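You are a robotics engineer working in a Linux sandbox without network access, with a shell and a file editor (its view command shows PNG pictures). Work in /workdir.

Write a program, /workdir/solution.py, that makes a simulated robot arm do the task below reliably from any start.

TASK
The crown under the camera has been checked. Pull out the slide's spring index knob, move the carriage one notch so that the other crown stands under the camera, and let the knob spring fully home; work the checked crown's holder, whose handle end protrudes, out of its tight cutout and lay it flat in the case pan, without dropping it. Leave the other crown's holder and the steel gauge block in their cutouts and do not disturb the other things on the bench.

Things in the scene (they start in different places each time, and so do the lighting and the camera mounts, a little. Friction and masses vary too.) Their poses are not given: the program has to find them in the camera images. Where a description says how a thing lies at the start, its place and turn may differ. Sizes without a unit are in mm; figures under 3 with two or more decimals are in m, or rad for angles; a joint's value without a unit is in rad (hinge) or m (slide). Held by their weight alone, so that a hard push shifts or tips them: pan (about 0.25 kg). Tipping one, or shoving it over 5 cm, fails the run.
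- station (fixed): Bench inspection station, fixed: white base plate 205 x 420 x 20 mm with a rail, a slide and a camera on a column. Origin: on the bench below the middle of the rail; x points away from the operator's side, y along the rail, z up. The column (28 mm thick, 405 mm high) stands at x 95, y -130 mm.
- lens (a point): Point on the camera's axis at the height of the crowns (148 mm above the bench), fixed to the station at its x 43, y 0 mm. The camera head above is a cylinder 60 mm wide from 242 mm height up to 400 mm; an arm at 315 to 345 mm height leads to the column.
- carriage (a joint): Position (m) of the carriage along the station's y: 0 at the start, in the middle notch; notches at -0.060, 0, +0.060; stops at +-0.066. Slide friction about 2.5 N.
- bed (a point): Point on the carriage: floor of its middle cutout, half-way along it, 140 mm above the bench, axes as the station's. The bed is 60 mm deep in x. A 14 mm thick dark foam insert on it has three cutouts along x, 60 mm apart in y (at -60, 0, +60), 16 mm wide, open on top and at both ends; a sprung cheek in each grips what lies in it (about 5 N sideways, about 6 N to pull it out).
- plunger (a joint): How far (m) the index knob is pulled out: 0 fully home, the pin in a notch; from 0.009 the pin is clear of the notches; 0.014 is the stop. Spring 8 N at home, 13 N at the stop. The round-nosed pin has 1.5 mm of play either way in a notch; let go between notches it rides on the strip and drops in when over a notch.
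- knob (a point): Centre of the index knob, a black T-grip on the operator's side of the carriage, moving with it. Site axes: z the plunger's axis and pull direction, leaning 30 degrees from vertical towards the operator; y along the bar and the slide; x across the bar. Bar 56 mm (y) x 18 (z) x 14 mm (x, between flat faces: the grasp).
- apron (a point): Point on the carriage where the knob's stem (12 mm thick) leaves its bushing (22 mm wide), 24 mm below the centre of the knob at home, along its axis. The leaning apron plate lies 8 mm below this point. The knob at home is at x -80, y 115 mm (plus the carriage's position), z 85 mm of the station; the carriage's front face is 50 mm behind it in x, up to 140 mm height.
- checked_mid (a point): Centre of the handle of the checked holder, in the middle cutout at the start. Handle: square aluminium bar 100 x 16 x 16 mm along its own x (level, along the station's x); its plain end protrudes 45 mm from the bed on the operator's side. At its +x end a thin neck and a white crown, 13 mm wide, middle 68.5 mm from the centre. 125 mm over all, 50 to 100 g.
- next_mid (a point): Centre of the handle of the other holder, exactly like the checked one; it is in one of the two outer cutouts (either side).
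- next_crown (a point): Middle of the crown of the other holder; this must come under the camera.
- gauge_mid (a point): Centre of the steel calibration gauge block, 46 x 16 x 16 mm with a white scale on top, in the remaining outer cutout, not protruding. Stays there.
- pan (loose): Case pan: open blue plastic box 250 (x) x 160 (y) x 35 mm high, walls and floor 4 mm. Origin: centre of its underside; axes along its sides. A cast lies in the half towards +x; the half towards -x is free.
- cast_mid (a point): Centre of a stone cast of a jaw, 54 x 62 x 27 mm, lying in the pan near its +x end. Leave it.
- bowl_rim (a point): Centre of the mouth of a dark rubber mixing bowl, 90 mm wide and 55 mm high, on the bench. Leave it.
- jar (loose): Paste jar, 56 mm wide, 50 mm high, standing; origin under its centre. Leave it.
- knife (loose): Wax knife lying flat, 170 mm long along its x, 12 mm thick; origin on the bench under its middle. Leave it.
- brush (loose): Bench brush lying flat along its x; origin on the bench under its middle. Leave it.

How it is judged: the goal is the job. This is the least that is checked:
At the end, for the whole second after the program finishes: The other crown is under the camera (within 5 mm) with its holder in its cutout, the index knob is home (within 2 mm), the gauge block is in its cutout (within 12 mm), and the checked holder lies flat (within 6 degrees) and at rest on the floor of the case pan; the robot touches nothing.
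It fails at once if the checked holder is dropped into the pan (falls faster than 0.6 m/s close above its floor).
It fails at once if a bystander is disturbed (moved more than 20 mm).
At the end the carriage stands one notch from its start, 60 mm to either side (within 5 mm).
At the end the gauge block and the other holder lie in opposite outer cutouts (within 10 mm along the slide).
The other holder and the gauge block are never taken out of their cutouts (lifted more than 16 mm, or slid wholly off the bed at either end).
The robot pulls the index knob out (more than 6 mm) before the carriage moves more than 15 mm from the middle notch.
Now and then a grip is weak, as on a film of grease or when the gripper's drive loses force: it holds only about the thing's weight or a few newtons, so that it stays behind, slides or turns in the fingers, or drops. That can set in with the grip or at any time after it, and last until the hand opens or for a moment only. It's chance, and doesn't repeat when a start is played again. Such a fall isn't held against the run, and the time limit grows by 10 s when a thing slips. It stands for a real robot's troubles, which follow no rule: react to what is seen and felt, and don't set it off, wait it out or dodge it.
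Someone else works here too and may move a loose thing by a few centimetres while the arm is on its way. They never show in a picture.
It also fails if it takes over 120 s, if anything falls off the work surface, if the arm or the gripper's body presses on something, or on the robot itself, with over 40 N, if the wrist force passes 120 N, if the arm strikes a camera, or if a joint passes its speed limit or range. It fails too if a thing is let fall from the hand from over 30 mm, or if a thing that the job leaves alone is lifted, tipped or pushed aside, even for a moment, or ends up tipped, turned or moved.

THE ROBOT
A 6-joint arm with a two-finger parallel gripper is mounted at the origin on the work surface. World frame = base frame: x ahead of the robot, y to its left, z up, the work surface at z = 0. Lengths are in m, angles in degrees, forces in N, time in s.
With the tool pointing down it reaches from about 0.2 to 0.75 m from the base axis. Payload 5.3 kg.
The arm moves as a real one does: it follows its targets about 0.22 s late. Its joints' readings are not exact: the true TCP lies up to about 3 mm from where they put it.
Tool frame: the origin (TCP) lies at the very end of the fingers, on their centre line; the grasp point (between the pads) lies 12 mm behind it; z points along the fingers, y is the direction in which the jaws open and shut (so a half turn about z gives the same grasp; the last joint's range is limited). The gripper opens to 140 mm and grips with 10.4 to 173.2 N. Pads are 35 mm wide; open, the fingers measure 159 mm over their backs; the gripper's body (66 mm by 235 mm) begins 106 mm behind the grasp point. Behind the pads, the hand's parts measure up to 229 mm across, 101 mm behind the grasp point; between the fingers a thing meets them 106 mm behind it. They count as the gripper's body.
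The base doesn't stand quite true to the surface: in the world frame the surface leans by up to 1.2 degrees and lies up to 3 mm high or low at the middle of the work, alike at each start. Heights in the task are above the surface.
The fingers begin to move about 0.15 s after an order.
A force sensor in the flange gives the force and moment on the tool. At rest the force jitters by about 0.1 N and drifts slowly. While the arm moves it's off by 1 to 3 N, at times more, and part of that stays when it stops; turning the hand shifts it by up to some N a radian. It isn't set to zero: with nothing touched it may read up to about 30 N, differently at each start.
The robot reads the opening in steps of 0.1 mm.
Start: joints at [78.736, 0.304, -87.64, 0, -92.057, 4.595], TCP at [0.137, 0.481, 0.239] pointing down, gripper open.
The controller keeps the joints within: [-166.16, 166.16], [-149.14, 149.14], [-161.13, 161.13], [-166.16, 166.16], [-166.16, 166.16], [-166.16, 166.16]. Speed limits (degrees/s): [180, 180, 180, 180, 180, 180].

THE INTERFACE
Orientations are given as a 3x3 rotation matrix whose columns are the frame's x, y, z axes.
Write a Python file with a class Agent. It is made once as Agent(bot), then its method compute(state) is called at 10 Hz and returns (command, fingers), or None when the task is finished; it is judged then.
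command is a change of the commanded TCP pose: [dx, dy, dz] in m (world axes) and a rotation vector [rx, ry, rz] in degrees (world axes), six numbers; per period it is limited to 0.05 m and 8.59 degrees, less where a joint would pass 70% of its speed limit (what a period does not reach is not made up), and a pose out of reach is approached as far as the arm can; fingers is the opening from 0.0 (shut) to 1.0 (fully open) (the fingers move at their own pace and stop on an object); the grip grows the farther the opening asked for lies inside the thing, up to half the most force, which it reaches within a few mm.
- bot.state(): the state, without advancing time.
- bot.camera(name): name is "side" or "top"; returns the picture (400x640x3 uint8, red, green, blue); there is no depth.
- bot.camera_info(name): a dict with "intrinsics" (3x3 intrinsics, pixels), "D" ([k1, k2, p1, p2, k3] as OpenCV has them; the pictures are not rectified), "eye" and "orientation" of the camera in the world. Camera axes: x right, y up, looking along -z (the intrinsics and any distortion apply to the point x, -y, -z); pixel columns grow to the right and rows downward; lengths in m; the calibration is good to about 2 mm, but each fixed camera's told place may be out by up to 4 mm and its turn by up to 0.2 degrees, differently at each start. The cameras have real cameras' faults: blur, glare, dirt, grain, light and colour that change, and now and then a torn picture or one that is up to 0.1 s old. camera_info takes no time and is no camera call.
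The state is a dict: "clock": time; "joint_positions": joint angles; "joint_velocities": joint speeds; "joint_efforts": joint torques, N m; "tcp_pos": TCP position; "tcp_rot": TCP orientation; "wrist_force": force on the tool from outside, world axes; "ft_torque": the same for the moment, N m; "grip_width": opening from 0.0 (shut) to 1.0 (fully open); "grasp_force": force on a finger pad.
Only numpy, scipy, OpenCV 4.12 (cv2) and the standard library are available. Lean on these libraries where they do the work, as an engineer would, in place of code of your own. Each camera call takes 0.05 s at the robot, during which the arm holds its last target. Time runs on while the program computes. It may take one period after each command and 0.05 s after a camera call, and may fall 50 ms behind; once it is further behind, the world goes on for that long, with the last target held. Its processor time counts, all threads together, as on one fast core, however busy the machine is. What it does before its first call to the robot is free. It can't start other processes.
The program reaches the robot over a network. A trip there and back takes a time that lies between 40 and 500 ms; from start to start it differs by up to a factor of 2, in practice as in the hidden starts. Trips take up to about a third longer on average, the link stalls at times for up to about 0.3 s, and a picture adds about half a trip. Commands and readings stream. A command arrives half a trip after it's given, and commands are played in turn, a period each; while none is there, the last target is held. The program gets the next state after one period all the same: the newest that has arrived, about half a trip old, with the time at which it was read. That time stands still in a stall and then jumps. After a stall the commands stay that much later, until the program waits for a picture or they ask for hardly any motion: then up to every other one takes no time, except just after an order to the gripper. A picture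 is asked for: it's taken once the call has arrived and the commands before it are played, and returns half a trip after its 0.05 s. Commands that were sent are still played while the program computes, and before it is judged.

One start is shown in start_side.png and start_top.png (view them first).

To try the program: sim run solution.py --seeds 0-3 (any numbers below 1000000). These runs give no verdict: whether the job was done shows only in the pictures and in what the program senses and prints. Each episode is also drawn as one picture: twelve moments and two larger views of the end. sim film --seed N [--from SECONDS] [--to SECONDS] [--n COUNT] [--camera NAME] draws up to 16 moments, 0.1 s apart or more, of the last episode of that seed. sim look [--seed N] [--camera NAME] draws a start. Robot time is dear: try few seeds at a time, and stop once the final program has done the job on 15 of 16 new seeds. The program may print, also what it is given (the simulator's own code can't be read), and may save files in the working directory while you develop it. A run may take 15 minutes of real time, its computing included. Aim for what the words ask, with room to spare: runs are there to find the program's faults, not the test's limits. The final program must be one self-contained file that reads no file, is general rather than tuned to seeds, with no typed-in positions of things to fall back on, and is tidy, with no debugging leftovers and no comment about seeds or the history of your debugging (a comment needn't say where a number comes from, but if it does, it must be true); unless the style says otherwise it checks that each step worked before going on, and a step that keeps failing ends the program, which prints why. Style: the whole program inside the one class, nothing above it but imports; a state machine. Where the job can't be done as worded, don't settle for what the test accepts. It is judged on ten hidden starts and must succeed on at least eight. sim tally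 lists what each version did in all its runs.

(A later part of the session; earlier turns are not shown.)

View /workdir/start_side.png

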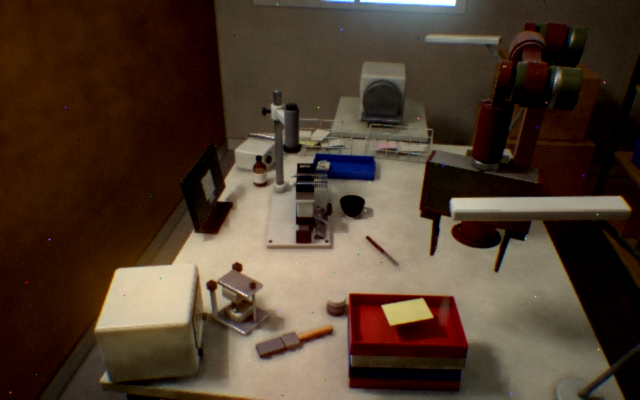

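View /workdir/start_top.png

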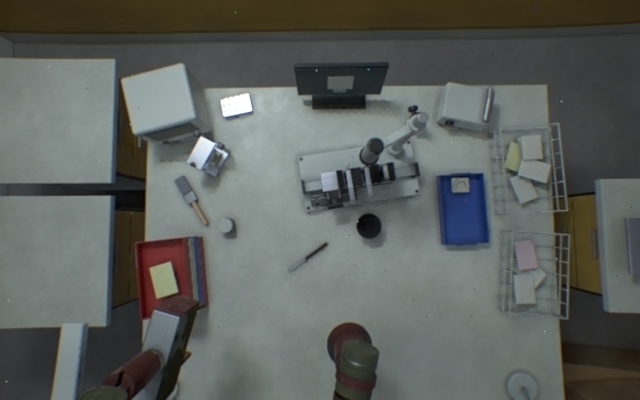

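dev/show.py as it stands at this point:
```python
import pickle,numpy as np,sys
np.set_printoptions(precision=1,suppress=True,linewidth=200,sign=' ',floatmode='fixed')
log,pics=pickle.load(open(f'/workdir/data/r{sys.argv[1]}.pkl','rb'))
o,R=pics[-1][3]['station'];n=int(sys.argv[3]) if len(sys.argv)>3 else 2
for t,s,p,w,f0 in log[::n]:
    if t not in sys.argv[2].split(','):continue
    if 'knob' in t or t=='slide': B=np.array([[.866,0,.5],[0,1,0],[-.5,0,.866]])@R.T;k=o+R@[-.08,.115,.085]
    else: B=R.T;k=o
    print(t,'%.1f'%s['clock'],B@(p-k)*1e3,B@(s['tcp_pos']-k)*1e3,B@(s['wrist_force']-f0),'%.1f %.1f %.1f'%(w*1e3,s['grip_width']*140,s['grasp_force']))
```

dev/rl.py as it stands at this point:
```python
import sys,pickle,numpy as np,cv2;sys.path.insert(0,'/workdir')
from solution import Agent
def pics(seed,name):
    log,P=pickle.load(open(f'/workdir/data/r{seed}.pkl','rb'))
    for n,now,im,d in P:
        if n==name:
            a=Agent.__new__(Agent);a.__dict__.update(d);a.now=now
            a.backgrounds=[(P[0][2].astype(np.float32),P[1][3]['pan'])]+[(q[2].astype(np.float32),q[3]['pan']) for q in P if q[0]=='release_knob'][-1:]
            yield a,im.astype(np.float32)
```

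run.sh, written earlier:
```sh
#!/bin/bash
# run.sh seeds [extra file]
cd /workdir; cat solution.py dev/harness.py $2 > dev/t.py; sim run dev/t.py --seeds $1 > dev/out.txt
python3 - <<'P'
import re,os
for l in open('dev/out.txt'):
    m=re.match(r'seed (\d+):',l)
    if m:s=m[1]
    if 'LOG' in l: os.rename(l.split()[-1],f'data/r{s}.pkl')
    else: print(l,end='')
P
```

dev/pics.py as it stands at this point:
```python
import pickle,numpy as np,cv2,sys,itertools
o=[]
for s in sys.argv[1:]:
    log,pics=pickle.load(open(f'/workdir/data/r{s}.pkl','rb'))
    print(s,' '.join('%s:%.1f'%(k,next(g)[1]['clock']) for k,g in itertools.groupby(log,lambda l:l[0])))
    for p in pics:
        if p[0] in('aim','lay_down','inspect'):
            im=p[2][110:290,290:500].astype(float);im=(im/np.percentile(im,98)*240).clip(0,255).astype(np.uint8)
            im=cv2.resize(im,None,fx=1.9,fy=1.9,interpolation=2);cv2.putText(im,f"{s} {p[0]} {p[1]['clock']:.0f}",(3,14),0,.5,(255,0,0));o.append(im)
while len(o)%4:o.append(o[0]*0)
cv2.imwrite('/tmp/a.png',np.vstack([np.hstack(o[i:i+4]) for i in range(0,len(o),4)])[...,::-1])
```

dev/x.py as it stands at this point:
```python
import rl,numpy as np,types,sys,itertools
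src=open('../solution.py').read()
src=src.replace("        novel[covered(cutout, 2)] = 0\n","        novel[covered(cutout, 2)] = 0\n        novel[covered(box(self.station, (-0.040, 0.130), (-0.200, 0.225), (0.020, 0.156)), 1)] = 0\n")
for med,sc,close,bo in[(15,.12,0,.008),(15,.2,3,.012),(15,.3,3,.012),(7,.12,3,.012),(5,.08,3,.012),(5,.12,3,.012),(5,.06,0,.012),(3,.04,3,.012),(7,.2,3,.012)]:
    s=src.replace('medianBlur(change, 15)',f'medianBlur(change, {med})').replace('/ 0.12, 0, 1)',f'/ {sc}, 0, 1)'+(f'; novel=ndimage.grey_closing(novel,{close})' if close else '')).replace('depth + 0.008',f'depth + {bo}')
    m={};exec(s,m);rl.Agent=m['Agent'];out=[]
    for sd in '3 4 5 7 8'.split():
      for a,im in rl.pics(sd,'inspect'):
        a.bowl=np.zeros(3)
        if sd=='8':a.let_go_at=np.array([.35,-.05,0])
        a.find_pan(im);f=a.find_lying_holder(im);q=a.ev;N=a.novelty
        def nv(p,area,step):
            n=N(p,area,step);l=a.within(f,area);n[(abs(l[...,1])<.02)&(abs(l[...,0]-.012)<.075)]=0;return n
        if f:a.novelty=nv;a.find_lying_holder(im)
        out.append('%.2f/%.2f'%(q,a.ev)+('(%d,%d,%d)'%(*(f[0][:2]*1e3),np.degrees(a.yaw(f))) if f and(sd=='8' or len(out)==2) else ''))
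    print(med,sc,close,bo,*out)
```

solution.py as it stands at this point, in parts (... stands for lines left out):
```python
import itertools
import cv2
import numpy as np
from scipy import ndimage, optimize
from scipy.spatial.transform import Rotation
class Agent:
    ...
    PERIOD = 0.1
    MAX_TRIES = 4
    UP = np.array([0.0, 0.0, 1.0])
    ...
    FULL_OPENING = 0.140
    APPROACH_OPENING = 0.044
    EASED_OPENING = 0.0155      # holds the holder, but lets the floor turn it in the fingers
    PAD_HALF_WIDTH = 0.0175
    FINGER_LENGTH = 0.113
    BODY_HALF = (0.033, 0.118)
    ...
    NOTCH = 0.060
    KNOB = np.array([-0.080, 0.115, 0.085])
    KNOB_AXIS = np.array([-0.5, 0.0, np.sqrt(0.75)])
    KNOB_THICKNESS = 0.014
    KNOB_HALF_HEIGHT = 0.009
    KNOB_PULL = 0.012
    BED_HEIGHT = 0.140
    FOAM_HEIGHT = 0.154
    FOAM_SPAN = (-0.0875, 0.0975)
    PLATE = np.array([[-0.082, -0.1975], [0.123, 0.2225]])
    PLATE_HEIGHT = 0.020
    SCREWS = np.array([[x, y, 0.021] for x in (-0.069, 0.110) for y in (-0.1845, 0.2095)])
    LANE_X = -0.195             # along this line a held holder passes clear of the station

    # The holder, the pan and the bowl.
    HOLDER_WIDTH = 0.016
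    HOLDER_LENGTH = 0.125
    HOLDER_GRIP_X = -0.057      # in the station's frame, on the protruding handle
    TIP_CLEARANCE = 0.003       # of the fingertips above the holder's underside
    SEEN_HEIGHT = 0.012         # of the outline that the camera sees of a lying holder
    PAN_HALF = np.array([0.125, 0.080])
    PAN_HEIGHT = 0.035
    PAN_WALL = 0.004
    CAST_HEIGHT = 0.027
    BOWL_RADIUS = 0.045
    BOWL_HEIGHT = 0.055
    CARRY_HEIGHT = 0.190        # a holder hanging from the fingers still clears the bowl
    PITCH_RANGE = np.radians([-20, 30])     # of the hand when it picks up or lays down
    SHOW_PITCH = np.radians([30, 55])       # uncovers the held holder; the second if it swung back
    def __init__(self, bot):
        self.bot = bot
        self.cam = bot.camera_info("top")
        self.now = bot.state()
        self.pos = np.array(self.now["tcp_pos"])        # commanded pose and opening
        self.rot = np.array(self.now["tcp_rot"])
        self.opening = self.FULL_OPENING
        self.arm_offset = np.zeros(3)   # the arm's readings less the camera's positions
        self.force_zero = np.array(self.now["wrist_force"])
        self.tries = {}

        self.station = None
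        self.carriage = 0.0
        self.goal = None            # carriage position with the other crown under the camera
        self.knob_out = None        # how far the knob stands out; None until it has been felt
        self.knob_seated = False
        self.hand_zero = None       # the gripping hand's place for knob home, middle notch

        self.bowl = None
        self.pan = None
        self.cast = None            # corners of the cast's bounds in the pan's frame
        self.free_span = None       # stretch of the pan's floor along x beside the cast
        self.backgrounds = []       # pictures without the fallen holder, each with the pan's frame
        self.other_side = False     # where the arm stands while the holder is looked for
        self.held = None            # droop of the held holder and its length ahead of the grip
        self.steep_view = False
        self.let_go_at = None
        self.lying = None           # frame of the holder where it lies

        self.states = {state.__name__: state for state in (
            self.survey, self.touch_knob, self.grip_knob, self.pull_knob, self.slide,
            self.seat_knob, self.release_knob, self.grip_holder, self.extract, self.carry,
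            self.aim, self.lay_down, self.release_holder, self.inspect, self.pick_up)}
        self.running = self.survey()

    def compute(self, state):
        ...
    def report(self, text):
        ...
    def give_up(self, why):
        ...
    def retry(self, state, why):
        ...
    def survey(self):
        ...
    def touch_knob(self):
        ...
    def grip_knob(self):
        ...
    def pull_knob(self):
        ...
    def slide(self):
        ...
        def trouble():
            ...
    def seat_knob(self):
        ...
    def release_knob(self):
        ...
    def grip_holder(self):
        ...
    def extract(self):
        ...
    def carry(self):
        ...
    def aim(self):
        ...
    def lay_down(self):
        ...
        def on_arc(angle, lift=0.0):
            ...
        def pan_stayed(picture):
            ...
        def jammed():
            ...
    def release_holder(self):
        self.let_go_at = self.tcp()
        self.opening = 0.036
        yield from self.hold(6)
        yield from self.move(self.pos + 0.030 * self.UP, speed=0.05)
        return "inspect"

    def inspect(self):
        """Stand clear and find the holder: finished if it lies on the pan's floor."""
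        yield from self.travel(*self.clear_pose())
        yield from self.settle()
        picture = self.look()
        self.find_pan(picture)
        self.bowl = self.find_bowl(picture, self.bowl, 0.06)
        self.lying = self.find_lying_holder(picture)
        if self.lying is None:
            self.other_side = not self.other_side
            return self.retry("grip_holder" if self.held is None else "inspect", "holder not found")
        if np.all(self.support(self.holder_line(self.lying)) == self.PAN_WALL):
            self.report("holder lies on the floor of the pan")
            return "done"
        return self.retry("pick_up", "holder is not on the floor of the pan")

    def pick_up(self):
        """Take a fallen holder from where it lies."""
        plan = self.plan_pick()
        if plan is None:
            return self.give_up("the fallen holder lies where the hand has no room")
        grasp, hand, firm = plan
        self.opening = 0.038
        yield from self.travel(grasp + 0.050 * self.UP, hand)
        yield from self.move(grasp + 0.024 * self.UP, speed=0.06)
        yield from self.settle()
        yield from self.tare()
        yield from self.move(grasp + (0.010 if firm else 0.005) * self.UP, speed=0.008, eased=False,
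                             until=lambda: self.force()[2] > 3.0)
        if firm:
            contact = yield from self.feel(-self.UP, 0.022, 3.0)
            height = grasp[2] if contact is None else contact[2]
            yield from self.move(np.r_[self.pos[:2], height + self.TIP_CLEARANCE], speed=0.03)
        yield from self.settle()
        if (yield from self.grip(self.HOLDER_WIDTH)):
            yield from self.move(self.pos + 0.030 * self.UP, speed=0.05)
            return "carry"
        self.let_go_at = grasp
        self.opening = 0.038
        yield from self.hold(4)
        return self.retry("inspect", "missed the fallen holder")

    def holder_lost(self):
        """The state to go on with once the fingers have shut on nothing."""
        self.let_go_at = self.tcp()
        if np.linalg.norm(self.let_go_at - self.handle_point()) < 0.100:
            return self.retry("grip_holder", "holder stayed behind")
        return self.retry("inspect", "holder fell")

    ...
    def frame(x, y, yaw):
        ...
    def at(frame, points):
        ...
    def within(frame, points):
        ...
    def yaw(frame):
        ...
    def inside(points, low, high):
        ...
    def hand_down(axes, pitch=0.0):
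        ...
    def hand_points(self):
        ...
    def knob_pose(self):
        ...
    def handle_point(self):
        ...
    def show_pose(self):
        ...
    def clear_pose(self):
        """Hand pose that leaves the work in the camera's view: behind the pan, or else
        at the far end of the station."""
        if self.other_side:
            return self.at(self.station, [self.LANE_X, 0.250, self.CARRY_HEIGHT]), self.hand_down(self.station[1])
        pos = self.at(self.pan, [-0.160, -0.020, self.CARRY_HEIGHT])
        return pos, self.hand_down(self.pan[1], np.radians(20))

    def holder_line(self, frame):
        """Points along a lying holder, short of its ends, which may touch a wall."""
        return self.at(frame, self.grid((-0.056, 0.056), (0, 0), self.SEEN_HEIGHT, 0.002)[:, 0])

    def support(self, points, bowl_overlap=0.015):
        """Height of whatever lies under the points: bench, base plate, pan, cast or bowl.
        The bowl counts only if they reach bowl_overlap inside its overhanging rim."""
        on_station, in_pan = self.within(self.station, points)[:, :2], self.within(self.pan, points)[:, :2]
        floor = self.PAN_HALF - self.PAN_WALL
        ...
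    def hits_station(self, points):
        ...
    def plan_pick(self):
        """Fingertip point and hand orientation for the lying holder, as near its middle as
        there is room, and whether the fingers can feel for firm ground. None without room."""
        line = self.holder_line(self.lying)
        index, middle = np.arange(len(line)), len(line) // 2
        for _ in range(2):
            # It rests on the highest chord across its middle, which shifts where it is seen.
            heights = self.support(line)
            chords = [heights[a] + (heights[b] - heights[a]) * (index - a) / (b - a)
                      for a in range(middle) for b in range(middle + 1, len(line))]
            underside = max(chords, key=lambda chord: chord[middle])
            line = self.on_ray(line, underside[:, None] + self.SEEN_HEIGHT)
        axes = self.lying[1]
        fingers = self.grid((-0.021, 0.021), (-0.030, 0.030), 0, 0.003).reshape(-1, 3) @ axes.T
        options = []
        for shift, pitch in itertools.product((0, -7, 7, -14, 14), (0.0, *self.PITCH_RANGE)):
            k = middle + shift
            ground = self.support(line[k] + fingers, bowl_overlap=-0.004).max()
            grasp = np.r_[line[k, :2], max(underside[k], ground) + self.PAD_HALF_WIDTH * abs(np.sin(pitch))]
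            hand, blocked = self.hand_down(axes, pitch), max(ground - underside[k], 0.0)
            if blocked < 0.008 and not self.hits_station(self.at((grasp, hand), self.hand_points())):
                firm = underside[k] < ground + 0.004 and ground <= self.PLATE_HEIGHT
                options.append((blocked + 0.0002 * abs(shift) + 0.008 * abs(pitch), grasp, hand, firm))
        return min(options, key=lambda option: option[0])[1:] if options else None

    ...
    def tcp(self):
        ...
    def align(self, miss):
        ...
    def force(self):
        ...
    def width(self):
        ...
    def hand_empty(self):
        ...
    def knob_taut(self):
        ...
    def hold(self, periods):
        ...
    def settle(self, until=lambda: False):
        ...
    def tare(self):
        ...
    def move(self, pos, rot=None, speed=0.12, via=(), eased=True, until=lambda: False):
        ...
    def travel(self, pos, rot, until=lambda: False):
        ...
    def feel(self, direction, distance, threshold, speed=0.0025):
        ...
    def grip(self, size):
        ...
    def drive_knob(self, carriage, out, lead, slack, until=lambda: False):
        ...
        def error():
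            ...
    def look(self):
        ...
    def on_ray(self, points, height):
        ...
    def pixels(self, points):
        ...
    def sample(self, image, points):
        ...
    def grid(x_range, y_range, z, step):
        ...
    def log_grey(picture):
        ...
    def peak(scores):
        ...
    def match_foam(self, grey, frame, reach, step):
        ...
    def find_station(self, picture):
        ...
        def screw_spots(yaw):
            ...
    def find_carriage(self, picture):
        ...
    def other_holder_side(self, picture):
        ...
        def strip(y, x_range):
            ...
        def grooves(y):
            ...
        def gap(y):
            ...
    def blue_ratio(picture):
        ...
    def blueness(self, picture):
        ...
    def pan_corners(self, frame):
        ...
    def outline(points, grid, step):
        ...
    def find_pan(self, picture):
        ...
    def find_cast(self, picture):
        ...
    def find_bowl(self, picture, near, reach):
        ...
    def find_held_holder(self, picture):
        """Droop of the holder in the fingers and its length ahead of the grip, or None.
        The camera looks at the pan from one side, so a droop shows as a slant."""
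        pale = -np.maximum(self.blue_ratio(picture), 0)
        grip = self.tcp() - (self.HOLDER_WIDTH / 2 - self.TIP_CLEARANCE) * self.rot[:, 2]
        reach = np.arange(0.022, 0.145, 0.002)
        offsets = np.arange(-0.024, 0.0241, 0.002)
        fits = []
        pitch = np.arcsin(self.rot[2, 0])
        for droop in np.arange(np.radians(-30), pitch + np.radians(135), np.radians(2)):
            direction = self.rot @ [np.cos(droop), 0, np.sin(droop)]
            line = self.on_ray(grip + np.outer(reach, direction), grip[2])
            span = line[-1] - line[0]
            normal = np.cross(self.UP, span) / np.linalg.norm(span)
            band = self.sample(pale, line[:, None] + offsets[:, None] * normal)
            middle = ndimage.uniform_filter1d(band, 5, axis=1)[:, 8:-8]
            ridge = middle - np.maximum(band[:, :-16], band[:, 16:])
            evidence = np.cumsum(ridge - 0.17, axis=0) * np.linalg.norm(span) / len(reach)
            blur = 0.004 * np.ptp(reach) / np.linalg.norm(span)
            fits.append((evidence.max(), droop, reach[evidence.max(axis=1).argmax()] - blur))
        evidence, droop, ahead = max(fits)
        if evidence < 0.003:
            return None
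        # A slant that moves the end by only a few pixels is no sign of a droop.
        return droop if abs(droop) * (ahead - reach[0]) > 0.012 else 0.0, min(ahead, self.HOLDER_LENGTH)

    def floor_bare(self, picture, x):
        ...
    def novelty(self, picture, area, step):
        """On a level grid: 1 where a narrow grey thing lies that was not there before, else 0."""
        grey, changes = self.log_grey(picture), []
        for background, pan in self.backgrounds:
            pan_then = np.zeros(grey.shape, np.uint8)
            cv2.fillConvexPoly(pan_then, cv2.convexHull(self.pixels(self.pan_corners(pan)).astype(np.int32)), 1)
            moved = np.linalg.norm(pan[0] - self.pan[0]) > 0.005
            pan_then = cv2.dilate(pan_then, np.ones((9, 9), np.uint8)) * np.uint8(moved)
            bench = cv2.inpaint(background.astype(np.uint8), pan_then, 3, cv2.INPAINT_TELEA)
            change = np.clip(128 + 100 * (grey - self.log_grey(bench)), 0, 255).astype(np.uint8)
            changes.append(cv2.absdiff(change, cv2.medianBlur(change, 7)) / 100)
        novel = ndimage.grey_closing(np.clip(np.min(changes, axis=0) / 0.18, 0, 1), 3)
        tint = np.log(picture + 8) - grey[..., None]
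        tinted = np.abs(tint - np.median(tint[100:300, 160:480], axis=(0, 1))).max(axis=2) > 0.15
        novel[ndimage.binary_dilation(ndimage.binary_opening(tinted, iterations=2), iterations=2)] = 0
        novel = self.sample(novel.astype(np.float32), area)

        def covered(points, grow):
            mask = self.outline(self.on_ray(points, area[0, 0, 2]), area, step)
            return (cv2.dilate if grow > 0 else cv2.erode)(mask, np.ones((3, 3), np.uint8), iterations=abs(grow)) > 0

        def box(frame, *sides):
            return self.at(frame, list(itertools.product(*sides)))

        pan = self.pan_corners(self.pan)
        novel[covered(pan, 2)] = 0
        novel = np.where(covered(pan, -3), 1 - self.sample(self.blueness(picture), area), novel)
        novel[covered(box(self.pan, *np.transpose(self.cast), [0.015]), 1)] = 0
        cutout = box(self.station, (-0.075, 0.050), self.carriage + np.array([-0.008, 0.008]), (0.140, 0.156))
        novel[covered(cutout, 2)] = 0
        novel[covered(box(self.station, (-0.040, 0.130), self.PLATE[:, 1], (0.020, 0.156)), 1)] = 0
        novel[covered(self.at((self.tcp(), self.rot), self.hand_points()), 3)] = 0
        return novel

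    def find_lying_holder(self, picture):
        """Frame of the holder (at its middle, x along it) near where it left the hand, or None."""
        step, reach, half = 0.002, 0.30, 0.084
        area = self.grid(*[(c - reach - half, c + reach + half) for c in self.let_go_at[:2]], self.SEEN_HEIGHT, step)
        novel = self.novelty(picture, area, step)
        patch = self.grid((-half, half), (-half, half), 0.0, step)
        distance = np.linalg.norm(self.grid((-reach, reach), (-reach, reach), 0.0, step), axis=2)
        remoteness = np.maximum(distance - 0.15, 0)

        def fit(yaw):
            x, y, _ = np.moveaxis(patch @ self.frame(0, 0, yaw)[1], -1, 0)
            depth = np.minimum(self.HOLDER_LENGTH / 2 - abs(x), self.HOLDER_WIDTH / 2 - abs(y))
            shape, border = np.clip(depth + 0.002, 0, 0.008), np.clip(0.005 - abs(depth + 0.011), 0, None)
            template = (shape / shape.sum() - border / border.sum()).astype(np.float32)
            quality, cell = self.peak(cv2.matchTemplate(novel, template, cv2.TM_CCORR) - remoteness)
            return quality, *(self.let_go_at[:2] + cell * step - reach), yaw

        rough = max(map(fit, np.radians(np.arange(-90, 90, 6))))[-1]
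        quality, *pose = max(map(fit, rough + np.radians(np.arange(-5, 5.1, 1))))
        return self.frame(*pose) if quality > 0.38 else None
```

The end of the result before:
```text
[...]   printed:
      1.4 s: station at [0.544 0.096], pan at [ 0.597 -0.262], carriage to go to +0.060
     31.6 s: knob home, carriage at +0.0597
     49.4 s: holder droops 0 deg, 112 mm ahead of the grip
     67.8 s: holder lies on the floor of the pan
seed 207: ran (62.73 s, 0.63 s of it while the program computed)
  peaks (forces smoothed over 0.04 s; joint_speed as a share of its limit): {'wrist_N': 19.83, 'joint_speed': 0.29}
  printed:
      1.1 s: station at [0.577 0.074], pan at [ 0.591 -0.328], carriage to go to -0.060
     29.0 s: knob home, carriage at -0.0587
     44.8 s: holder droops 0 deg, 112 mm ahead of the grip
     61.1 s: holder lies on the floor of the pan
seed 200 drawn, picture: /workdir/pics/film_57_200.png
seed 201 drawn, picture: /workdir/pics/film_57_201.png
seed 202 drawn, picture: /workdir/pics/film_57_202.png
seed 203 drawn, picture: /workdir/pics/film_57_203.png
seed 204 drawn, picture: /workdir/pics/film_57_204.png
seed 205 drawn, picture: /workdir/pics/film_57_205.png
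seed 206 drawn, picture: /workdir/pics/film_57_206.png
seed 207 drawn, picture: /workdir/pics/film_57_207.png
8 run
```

```bash
cd /workdir; sim run solution.py --seeds 208-215 | tee data/final2.txt; python3 - <<'E'
import cv2,glob,numpy as np
o=[]
for s in range(200,216):
    im=cv2.imread(glob.glob(f'pics/film_*_{s}.png')[0])[675+130:675+340,200:520]
    im=cv2.resize(im,None,fx=1.5,fy=1.5,interpolation=2);cv2.putText(im,str(s),(4,18),0,.6,(0,0,255),2);o.append(im)
cv2.imwrite('/tmp/a.png',np.vstack([np.hstack(o[i:i+4]) for i in range(0,16,4)]))
E
```

View /tmp/a.png

```text
seed 208: ran (64.72 s, 0.62 s of it while the program computed)
  peaks (forces smoothed over 0.04 s; joint_speed as a share of its limit): {'wrist_N': 21.38, 'joint_speed': 0.29}
  printed:
      1.2 s: station at [0.582 0.039], pan at [ 0.521 -0.335], carriage to go to -0.060
     29.9 s: knob home, carriage at -0.0589
     46.5 s: holder droops 0 deg, 108 mm ahead of the grip
     63.1 s: holder lies on the floor of the pan
seed 209: ran (72.18 s, 0.7 s of it while the program computed)
  peaks (forces smoothed over 0.04 s; joint_speed as a share of its limit): {'wrist_N': 39.27, 'joint_speed': 0.32}
  printed:
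      1.7 s: station at [0.509 0.148], pan at [ 0.471 -0.362], carriage to go to -0.060
     32.6 s: knob home, carriage at -0.0590
     51.3 s: holder droops 0 deg, 112 mm ahead of the grip
     70.5 s: holder lies on the floor of the pan
seed 210: ran (69.29 s, 0.69 s of it while the program computed)
  peaks (forces smoothed over 0.04 s; joint_speed as a share of its limit): {'wrist_N': 28.5, 'joint_speed': 0.3}
  printed:
      1.8 s: station at [0.546 0.145], pan at [ 0.465 -0.407], carriage to go to -0.060
     30.9 s: knob home, carriage at -0.0584
     49.2 s: holder droops 0 deg, 116 mm ahead of the grip
     67.5 s: holder lies on the floor of the pan
seed 211: ran (73.43 s, 0.64 s of it while the program computed)
  peaks (forces smoothed over 0.04 s; joint_speed as a share of its limit): {'wrist_N': 24.37, 'joint_speed': 0.36}
  printed:
      1.8 s: station at [0.648 0.056], pan at [ 0.508 -0.318], carriage to go to +0.060
     34.1 s: knob home, carriage at +0.0601
     42.8 s: the grip is weak; taking a new one
     52.9 s: holder droops 0 deg, 112 mm ahead of the grip
     71.7 s: holder lies on the floor of the pan
seed 212: ran (62.17 s, 0.66 s of it while the program computed)
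  peaks (forces smoothed over 0.04 s; joint_speed as a share of its limit): {'wrist_N': 22.96, 'joint_speed': 0.42}
  printed:
      1.1 s: station at [ 0.522 -0.03 ], pan at [ 0.461 -0.394], carriage to go to +0.060
     28.5 s: knob home, carriage at +0.0592
     44.6 s: holder droops 0 deg, 114 mm ahead of the grip
     60.5 s: holder lies on the floor of the pan
seed 213: ran (69.52 s, 0.64 s of it while the program computed)
  peaks (forces smoothed over 0.04 s; joint_speed as a share of its limit): {'wrist_N': 23.98, 'joint_speed': 0.27}
  printed:
      1.6 s: station at [0.525 0.098], pan at [ 0.566 -0.306], carriage to go to -0.060
     32.3 s: knob home, carriage at -0.0586
     49.4 s: holder droops 0 deg, 116 mm ahead of the grip
     67.8 s: holder lies on the floor of the pan
seed 214: ran (63.82 s, 0.64 s of it while the program computed)
  peaks (forces smoothed over 0.04 s; joint_speed as a share of its limit): {'wrist_N': 22.71, 'joint_speed': 0.33}
  printed:
      1.1 s: station at [0.517 0.061], pan at [ 0.508 -0.367], carriage to go to +0.060
     29.4 s: knob home, carriage at +0.0590
     46.5 s: holder droops 0 deg, 80 mm ahead of the grip
     62.2 s: holder lies on the floor of the pan
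seed 215: ran (67.02 s, 0.62 s of it while the program computed)
  peaks (forces smoothed over 0.04 s; joint_speed as a share of its limit): {'wrist_N': 23.29, 'joint_speed': 0.28}
  printed:
      1.2 s: station at [0.58  0.106], pan at [ 0.58  -0.385], carriage to go to +0.060
     30.6 s: knob home, carriage at +0.0599
     48.1 s: holder droops 0 deg, 110 mm ahead of the grip
     65.4 s: holder lies on the floor of the pan
seed 208 drawn, picture: /workdir/pics/film_65_208.png
seed 209 drawn, picture: /workdir/pics/film_65_209.png
seed 210 drawn, picture: /workdir/pics/film_65_210.png
seed 211 drawn, picture: /workdir/pics/film_65_211.png
seed 212 drawn, picture: /workdir/pics/film_65_212.png
seed 213 drawn, picture: /workdir/pics/film_65_213.png
seed 214 drawn, picture: /workdir/pics/film_65_214.png
seed 215 drawn, picture: /workdir/pics/film_65_215.png
8 run
```

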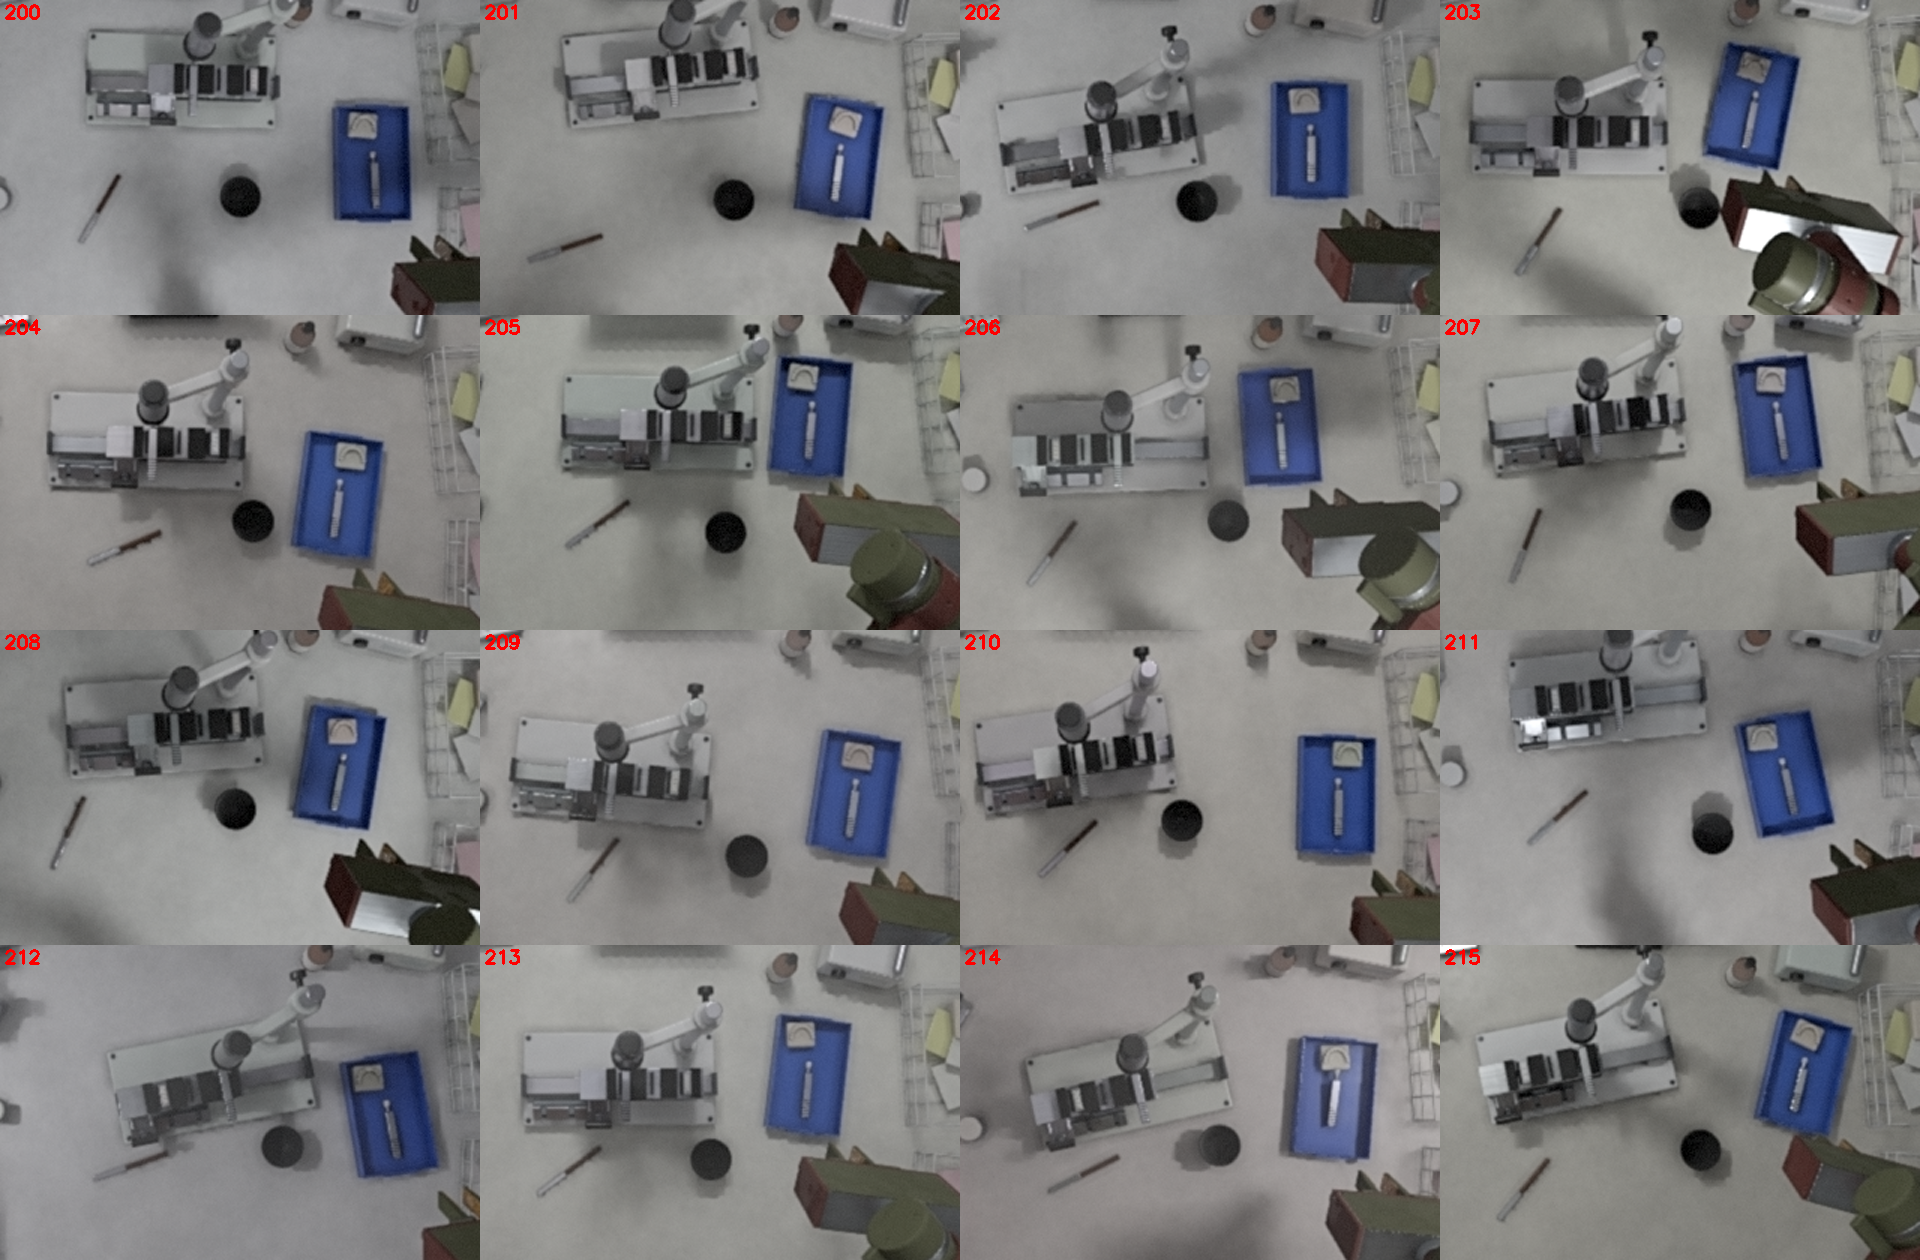

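```bash
cd /workdir; dev/run.sh 214,200; python3 dev/show.py 214 lay_down 3 | tail -22; cd dev; python3 - <<'E'
from rl import *
np.set_printoptions(linewidth=250)
o=[]
for s in(214,200,100,12,8,11,101,104):
  for a,im in list(pics(s,'aim'))[-1:]:
    g=a.tcp()-.005*a.rot[:,2]
    P=g+a.grid((0,.16),(-.04,.04),0,.001)*[1,-1,1]@a.rot.T;b=a.blue_ratio(im)
    o.append(np.vstack([a.sample(im,P)[::-1,::-1,::-1]*1.3,np.dstack([255-220*a.sample(b,P)[::-1,::-1]]*3)]))
    print(s,a.find_held_holder(im))
for a,im in pics(214,'inspect'):
    o.append(cv2.resize(a.sample(im,a.at(a.pan,a.grid((-.13,.13),(-.06,.06),0.012,.001)))[::-1,::-1,::-1],(150,322)))
cv2.imwrite('/tmp/a.png',cv2.resize(np.hstack(o).clip(0,255).astype(np.uint8),None,fx=2.2,fy=2.2))
E
```

View /tmp/a.png

```text
seed 214: ran (63.95 s, 0.65 s of it while the program computed)
  peaks (forces smoothed over 0.04 s; joint_speed as a share of its limit): {'wrist_N': 22.71, 'joint_speed': 0.33}
  printed:
      1.1 s: station at [0.517 0.061], pan at [ 0.508 -0.367], carriage to go to +0.060
     29.3 s: knob home, carriage at +0.0590
     46.5 s: holder droops 0 deg, 80 mm ahead of the grip
     62.3 s: holder lies on the floor of the pan
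seed 200: ran (66.42 s, 0.65 s of it while the program computed)
  peaks (forces smoothed over 0.04 s; joint_speed as a share of its limit): {'wrist_N': 23.73, 'joint_speed': 0.33}
  printed:
      1.4 s: station at [0.635 0.002], pan at [ 0.463 -0.406], carriage to go to -0.060
     32.0 s: knob home, carriage at -0.0587
     48.2 s: holder droops 0 deg, 125 mm ahead of the grip
     64.7 s: holder lies on the floor of the pan
seed 200 drawn, picture: /workdir/pics/film_67_200.png
seed 214 drawn, picture: /workdir/pics/film_67_214.png
2 run
lay_down 48.5 [-155.3 -398.5   57.0] [-147.7 -396.7   61.2] [ 1.7  0.1 -0.9] 8.0 15.5 86.6
lay_down 48.8 [-155.3 -398.5   57.0] [-148.1 -396.2   60.9] [ 1.5 -0.3 -0.9] 8.0 15.5 86.6
lay_down 50.3 [-155.3 -398.5   57.0] [-148.3 -396.0   60.6] [ 1.5 -0.5 -0.8] 8.0 15.5 86.6
lay_down 50.6 [-155.5 -398.3   50.6] [-148.4 -396.0   60.6] [-0.3  0.0 -0.1] 8.0 15.5 86.6
lay_down 50.9 [-155.8 -397.9   37.1] [-148.4 -395.9   60.4] [-0.4  0.2 -0.1] 8.0 15.5 86.6
lay_down 51.2 [-156.1 -397.5   25.1] [-147.8 -396.6   54.6] [-0.2  0.1 -0.2] 8.0 15.5 86.6
lay_down 51.5 [-156.2 -397.4   22.0] [-148.9 -395.3   38.4] [-0.4  0.1  0.0] 8.0 15.5 86.6
lay_down 51.8 [-156.2 -397.4   22.0] [-149.3 -394.9   28.1] [-0.3  0.4  1.1] 8.0 15.5 86.6
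lay_down 52.1 [-156.2 -397.4   22.0] [-149.1 -395.1   26.7] [-2.8  2.1  7.1] 8.0 15.5 86.6
lay_down 52.4 [-156.2 -397.4   21.3] [-149.0 -395.2   26.6] [-2.5  1.9  7.1] 15.5 15.5 86.6
lay_down 52.7 [-156.2 -397.4   20.2] [-149.0 -395.3   26.6] [-2.8  1.7  7.0] 15.5 15.5 86.6
lay_down 53.0 [-156.2 -397.4   19.2] [-149.2 -395.1   24.9] [-1.1  0.2  2.9] 15.5 15.8 16.2
lay_down 53.3 [-156.2 -397.4   18.1] [-149.3 -395.0   23.9] [-0.7 -0.4  2.8] 15.5 15.8 16.2
lay_down 53.6 [-156.2 -397.4   17.1] [-149.3 -394.9   22.8] [-1.0 -0.2  2.7] 15.5 15.8 16.2
lay_down 53.9 [-156.2 -397.4   16.0] [-149.4 -394.9   21.7] [-1.1 -0.0  2.9] 15.5 15.8 16.2
lay_down 54.2 [-156.2 -397.4   15.0] [-149.4 -394.9   20.6] [-1.2 -0.2  3.3] 15.5 15.8 16.2
lay_down 54.5 [-156.2 -397.4   13.9] [-149.4 -394.9   19.6] [-1.8  0.3  3.0] 15.5 15.8 16.2
lay_down 54.8 [-156.2 -397.4   12.9] [-149.4 -394.9   18.5] [-1.8  0.3  2.8] 15.5 15.8 16.2
lay_down 55.1 [-156.2 -397.4   11.8] [-149.4 -394.9   17.5] [-1.9  0.2  2.6] 15.5 15.8 16.2
lay_down 55.4 [-156.2 -397.4   10.8] [-149.4 -394.9   16.4] [-2.0  0.3  3.1] 15.5 15.8 16.2
lay_down 55.7 [-156.2 -397.4    9.7] [-149.4 -394.9   15.4] [-1.8  0.4  2.7] 15.5 15.8 16.2
lay_down 56.0 [-156.2 -397.4    8.7] [-149.3 -394.9   14.7] [-3.0  1.2  7.6] 15.5 15.8 16.2
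214 (0.0, np.float64(0.07982253931943051))
200 (0.0, 0.125)
100 (0.0, np.float64(0.11764967227336254))
12 (np.float64(-0.17453292519943298), np.float64(0.11946730693300293))
8 (0.0, np.float64(0.11954079360700957))
11 (0.0, np.float64(0.10808910870799876))
101 (0.0, np.float64(0.10998252148457001))
104 (0.0, np.float64(0.1118446672701334))
```

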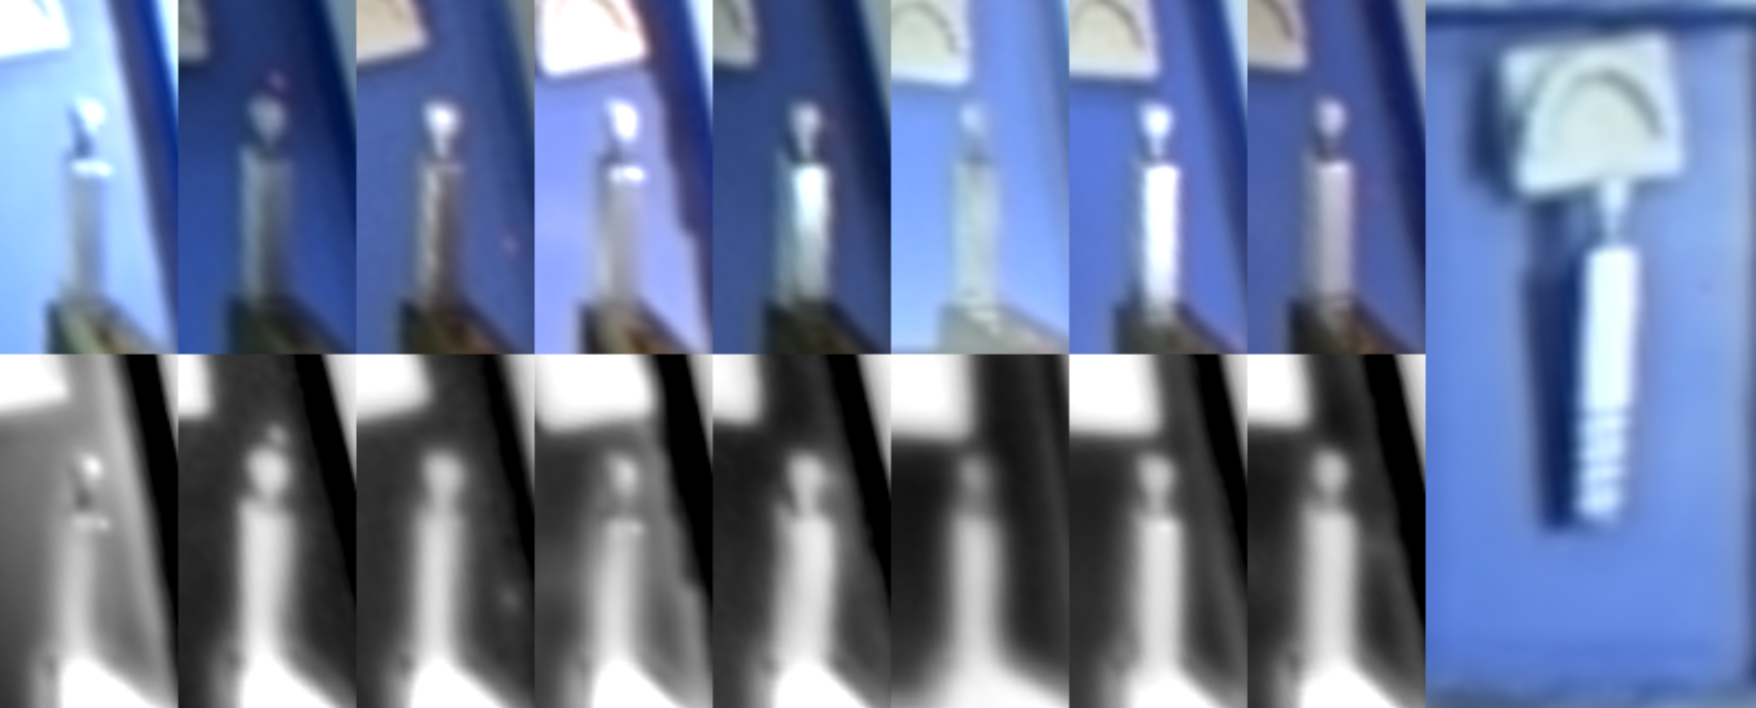

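```bash
cd /workdir; python3 - <<'E'
s=open('solution.py').read()
def R(a,b):
    global s
    assert s.count(a)==1,(s.count(a),a)
    s=s.replace(a,b)
R("        pale = -np.maximum(self.blue_ratio(picture), 0)\n","        blue = np.maximum(self.blue_ratio(picture), 0)\n")
R("band = self.sample(pale, line","band = self.sample(blue, line")
R('''            ridge = middle - np.maximum(band[:, :-16], band[:, 16:])
''','''            floor = np.minimum(band[:, :-16], band[:, 16:])
            ridge = (floor - middle) / np.maximum(floor, 0.3)
''')
R("ridge - 0.17","ridge - 0.22")
R("if evidence < 0.003:","if evidence < 0.004:")
R('''        # A slant that moves''','''        # Glare can hide the crown, and a slip only draws the holder further out of the fingers.
        ahead = np.clip(ahead, self.gripped_length, self.HOLDER_LENGTH)
        # A slant that moves''')
R("else 0.0, min(ahead, self.HOLDER_LENGTH)","else 0.0, ahead")
R("        self.held = None            #","""        self.gripped_length = self.HOLDER_LENGTH + self.HANDLE_END_X - self.HOLDER_GRIP_X    # ahead of the grip
        self.held = None            #""")
R("    HOLDER_GRIP_X = -0.057      # in the station's frame, on the protruding handle\n","    HANDLE_END_X = -0.075       # in the station's frame\n    HOLDER_GRIP_X = -0.057\n")
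R('''            return self.retry("grip_holder", "holder stayed behind")
''','''            # It slid out at the pads' front edge, so its end is now there.
            end_x = min(self.within(self.station, self.let_go_at)[0] + self.PAD_HALF_WIDTH, self.HANDLE_END_X)
            self.gripped_length = self.HOLDER_LENGTH + end_x - self.HOLDER_GRIP_X
            return self.retry("grip_holder", "holder stayed behind")
''')
R('''            yield from self.move(self.pos + 0.030 * self.UP, speed=0.05)
            return "carry"
''','''            self.gripped_length = self.HOLDER_LENGTH / 2 - self.within(self.lying, grasp)[0]
            yield from self.move(self.pos + 0.030 * self.UP, speed=0.05)
            return "carry"
''')
R('''    def holder_line(self, frame):
        """Points along a lying holder, short of its ends, which may touch a wall."""
        return self.at(frame, self.grid((-0.056, 0.056), (0, 0), self.SEEN_HEIGHT, 0.002)[:, 0])
''','''    def holder_line(self, beyond):
        """Points along the lying holder, to a distance beyond its ends."""
        half = self.HOLDER_LENGTH / 2 + beyond
        return self.at(self.lying, self.grid((-half, half), (0, 0), self.SEEN_HEIGHT, 0.002)[:, 0])
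''')
R("self.support(self.holder_line(self.lying)) ==","self.support(self.holder_line(0.004)) ==")
R("line = self.holder_line(self.lying)","line = self.holder_line(-0.006)")
R('"holder is not on the floor of the pan"','"holder is not lying free on the floor of the pan"')
R('''        novel = np.where(covered(pan, -3), 1 - self.sample(self.blueness(picture), area), novel)
''','''        blue = self.blue_ratio(picture)
        floor = cv2.morphologyEx(blue, cv2.MORPH_CLOSE, cv2.getStructuringElement(cv2.MORPH_ELLIPSE, (13, 13)))
        pale = np.clip(2 * (floor - blue) / np.maximum(floor, 0.3) - 0.2, 0, 1)
        novel = np.where(covered(pan, -3), self.sample(pale, area), novel)
''')
open('solution.py','w').write(s)
E
cd dev; python3 - <<'E'
import rl,numpy as np,glob,re,cv2
src=open('../solution.py').read().replace("        return self.frame(*pose) if quality > 0.38","        self.ev=quality;self.nov=novel\n        return self.frame(*pose) if quality > 0.38").replace("        if evidence < 0.004","        self.ev=evidence;self.raw=ahead\n        if evidence < 0.004")
m={};exec(src,m);rl.Agent=m['Agent'];o=[]
for f in sorted(glob.glob('../data/r*.pkl')):
    s=re.search(r'/r(\w+).pkl',f)[1];out=[]
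    for a,im in rl.pics(s,'aim'):
        a.gripped_length=0;a.find_pan(im);h=a.find_held_holder(im);out.append('H(%.3f %s)'%(a.ev,h and '%.0f,%.0f'%(np.degrees(h[0]),a.raw*1e3)))
    for a,im in rl.pics(s,'inspect'):
        if a.__dict__.get('bowl') is None:a.bowl=np.zeros(3)
        a.find_pan(im);a.lying=a.find_lying_holder(im)
        if a.lying: out.append('L(%.2f x=%.0f free=%s)'%(a.ev,a.within(a.pan,a.lying[0])[0]*1e3,np.all(a.support(a.holder_line(.004))==.004)))
        else: out.append('L none %.2f'%a.ev)
        if s in('214','200','11','12'):o.append(a.nov[::-1,::-1]*255)
    print(s,*out)
cv2.imwrite('/tmp/a.png',np.hstack(o).clip(0,255).astype(np.uint8))
E
```

View /tmp/a.png

```text
Traceback (most recent call last):
  File "<stdin>", line 10, in <module>
  File "<string>", line 908, in find_lying_holder
AttributeError: 'Agent' object has no attribute 'let_go_at'
```

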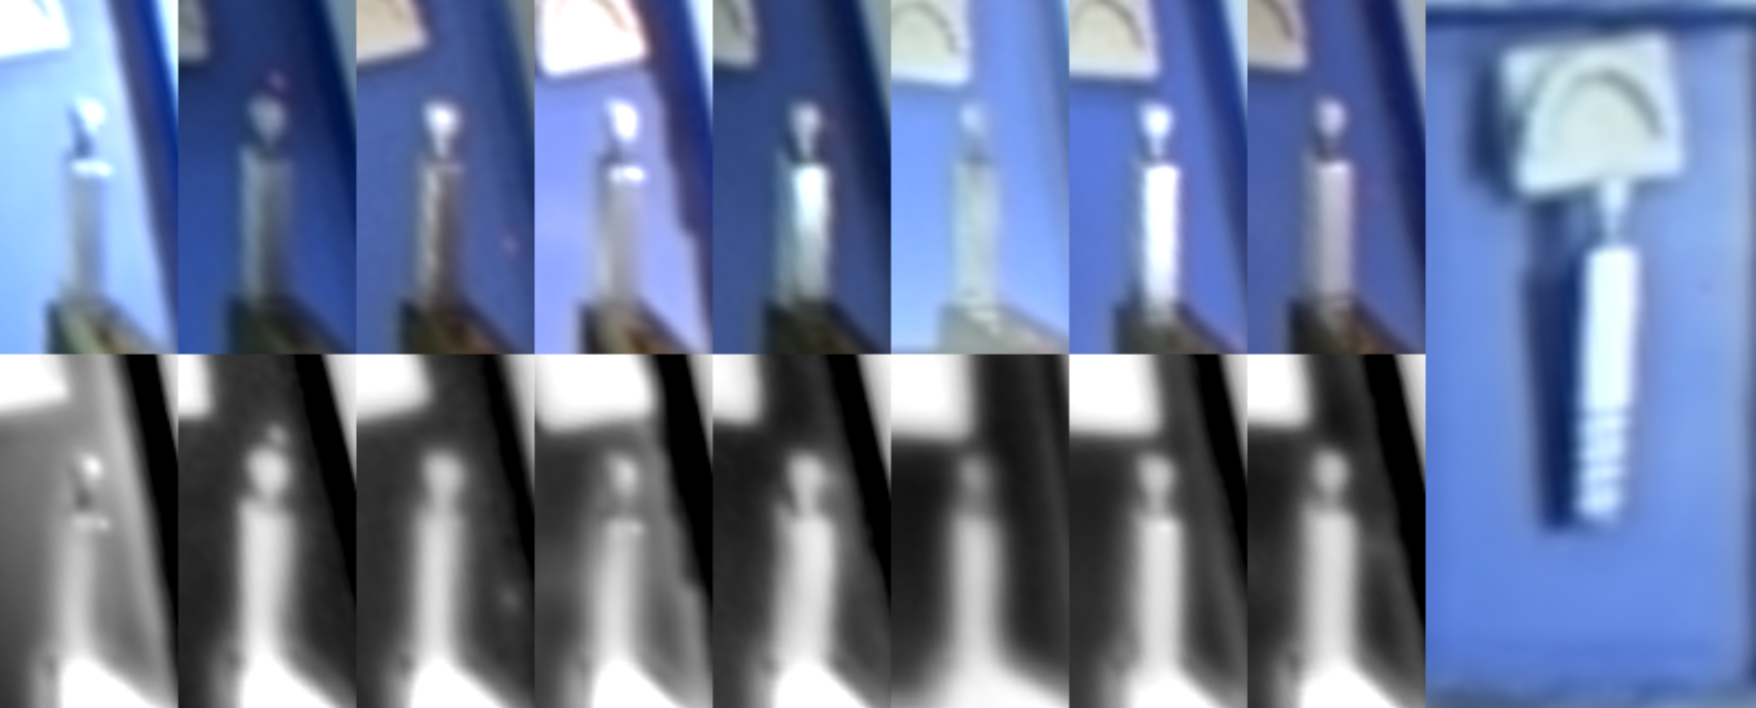

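```bash
cd /workdir/dev; rm ../data/r1.pkl ../data/r2.pkl; cat > y.py <<'E'
import rl,numpy as np,glob,re,cv2
src=open('../solution.py').read().replace("        return self.frame(*pose) if quality > 0.38","        self.ev=quality;self.nov=novel\n        return self.frame(*pose) if quality > 0.38").replace("        if evidence < 0.004","        self.ev=evidence;self.raw=ahead\n        if evidence < 0.004")
m={};exec(src,m);rl.Agent=m['Agent'];o=[]
for f in sorted(glob.glob('../data/r*.pkl')):
    s=re.search(r'/r(\w+).pkl',f)[1];out=[]
    for a,im in rl.pics(s,'aim'):
        a.gripped_length=0;a.find_pan(im);h=a.find_held_holder(im);out.append('H(%.3f %s)'%(a.ev,h and '%.0f,%.0f'%(np.degrees(h[0]),a.raw*1e3)))
    for a,im in rl.pics(s,'inspect'):
        if a.__dict__.get('bowl') is None:a.bowl=np.zeros(3)
        a.find_pan(im);a.lying=a.find_lying_holder(im)
        if a.lying: out.append('L(%.2f x=%.0f free=%s)'%(a.ev,a.within(a.pan,a.lying[0])[0]*1e3,np.all(a.support(a.holder_line(.004))==.004)))
        else: out.append('L none %.2f'%a.ev)
        if s in('214','200','11','12'):o.append(a.nov[::-1,::-1]*255)
    print(s,*out)
cv2.imwrite('/tmp/a.png',np.hstack(o).clip(0,255).astype(np.uint8))
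E
python3 y.py; wc -l ../solution.py
```

View /tmp/a.png

```text
10 H(0.043 0,113) L(0.94 x=-32 free=True)
100 H(0.043 0,118) L(0.94 x=-31 free=True)
101 H(0.046 0,110) L(0.91 x=-30 free=True)
102 H(0.031 0,114) L(0.91 x=-28 free=True)
103 H(0.044 0,114) L(0.93 x=-28 free=True)
104 H(0.042 0,112) L(0.93 x=-29 free=True)
105 H(0.042 0,112) L(0.95 x=-28 free=True)
106 H(0.039 0,108) L(0.94 x=-28 free=True)
107 H(0.039 0,110) L(0.94 x=-32 free=True)
11 H(0.035 0,108) L(0.85 x=-27 free=True)
12 H(0.047 0,102) H(0.029 -12,121) L(0.95 x=-36 free=True)
200 H(0.050 0,130) L(0.95 x=-36 free=True)
214 H(0.019 0,84) L(0.85 x=-3 free=False)
3 H(0.050 0,112) L(0.93 x=-34 free=True)
4 H(0.039 0,110) L(0.92 x=-16 free=False)
5 H(0.024 0,70) L(0.55 x=-92 free=False) L(0.96 x=-31 free=True)
6 L(0.52 x=-76 free=False) L(0.51 x=-77 free=False) L(0.53 x=-72 free=False) L(0.54 x=-75 free=False)
7 H(0.038 0,114) L(0.93 x=-28 free=True)
8 H(0.045 0,118) L(0.95 x=-38 free=True)
9 H(0.004 None) H(0.016 142,131) L(0.98 x=-54 free=True)
9a H(0.045 0,114) L(0.98 x=-34 free=True)
923 ../solution.py
```

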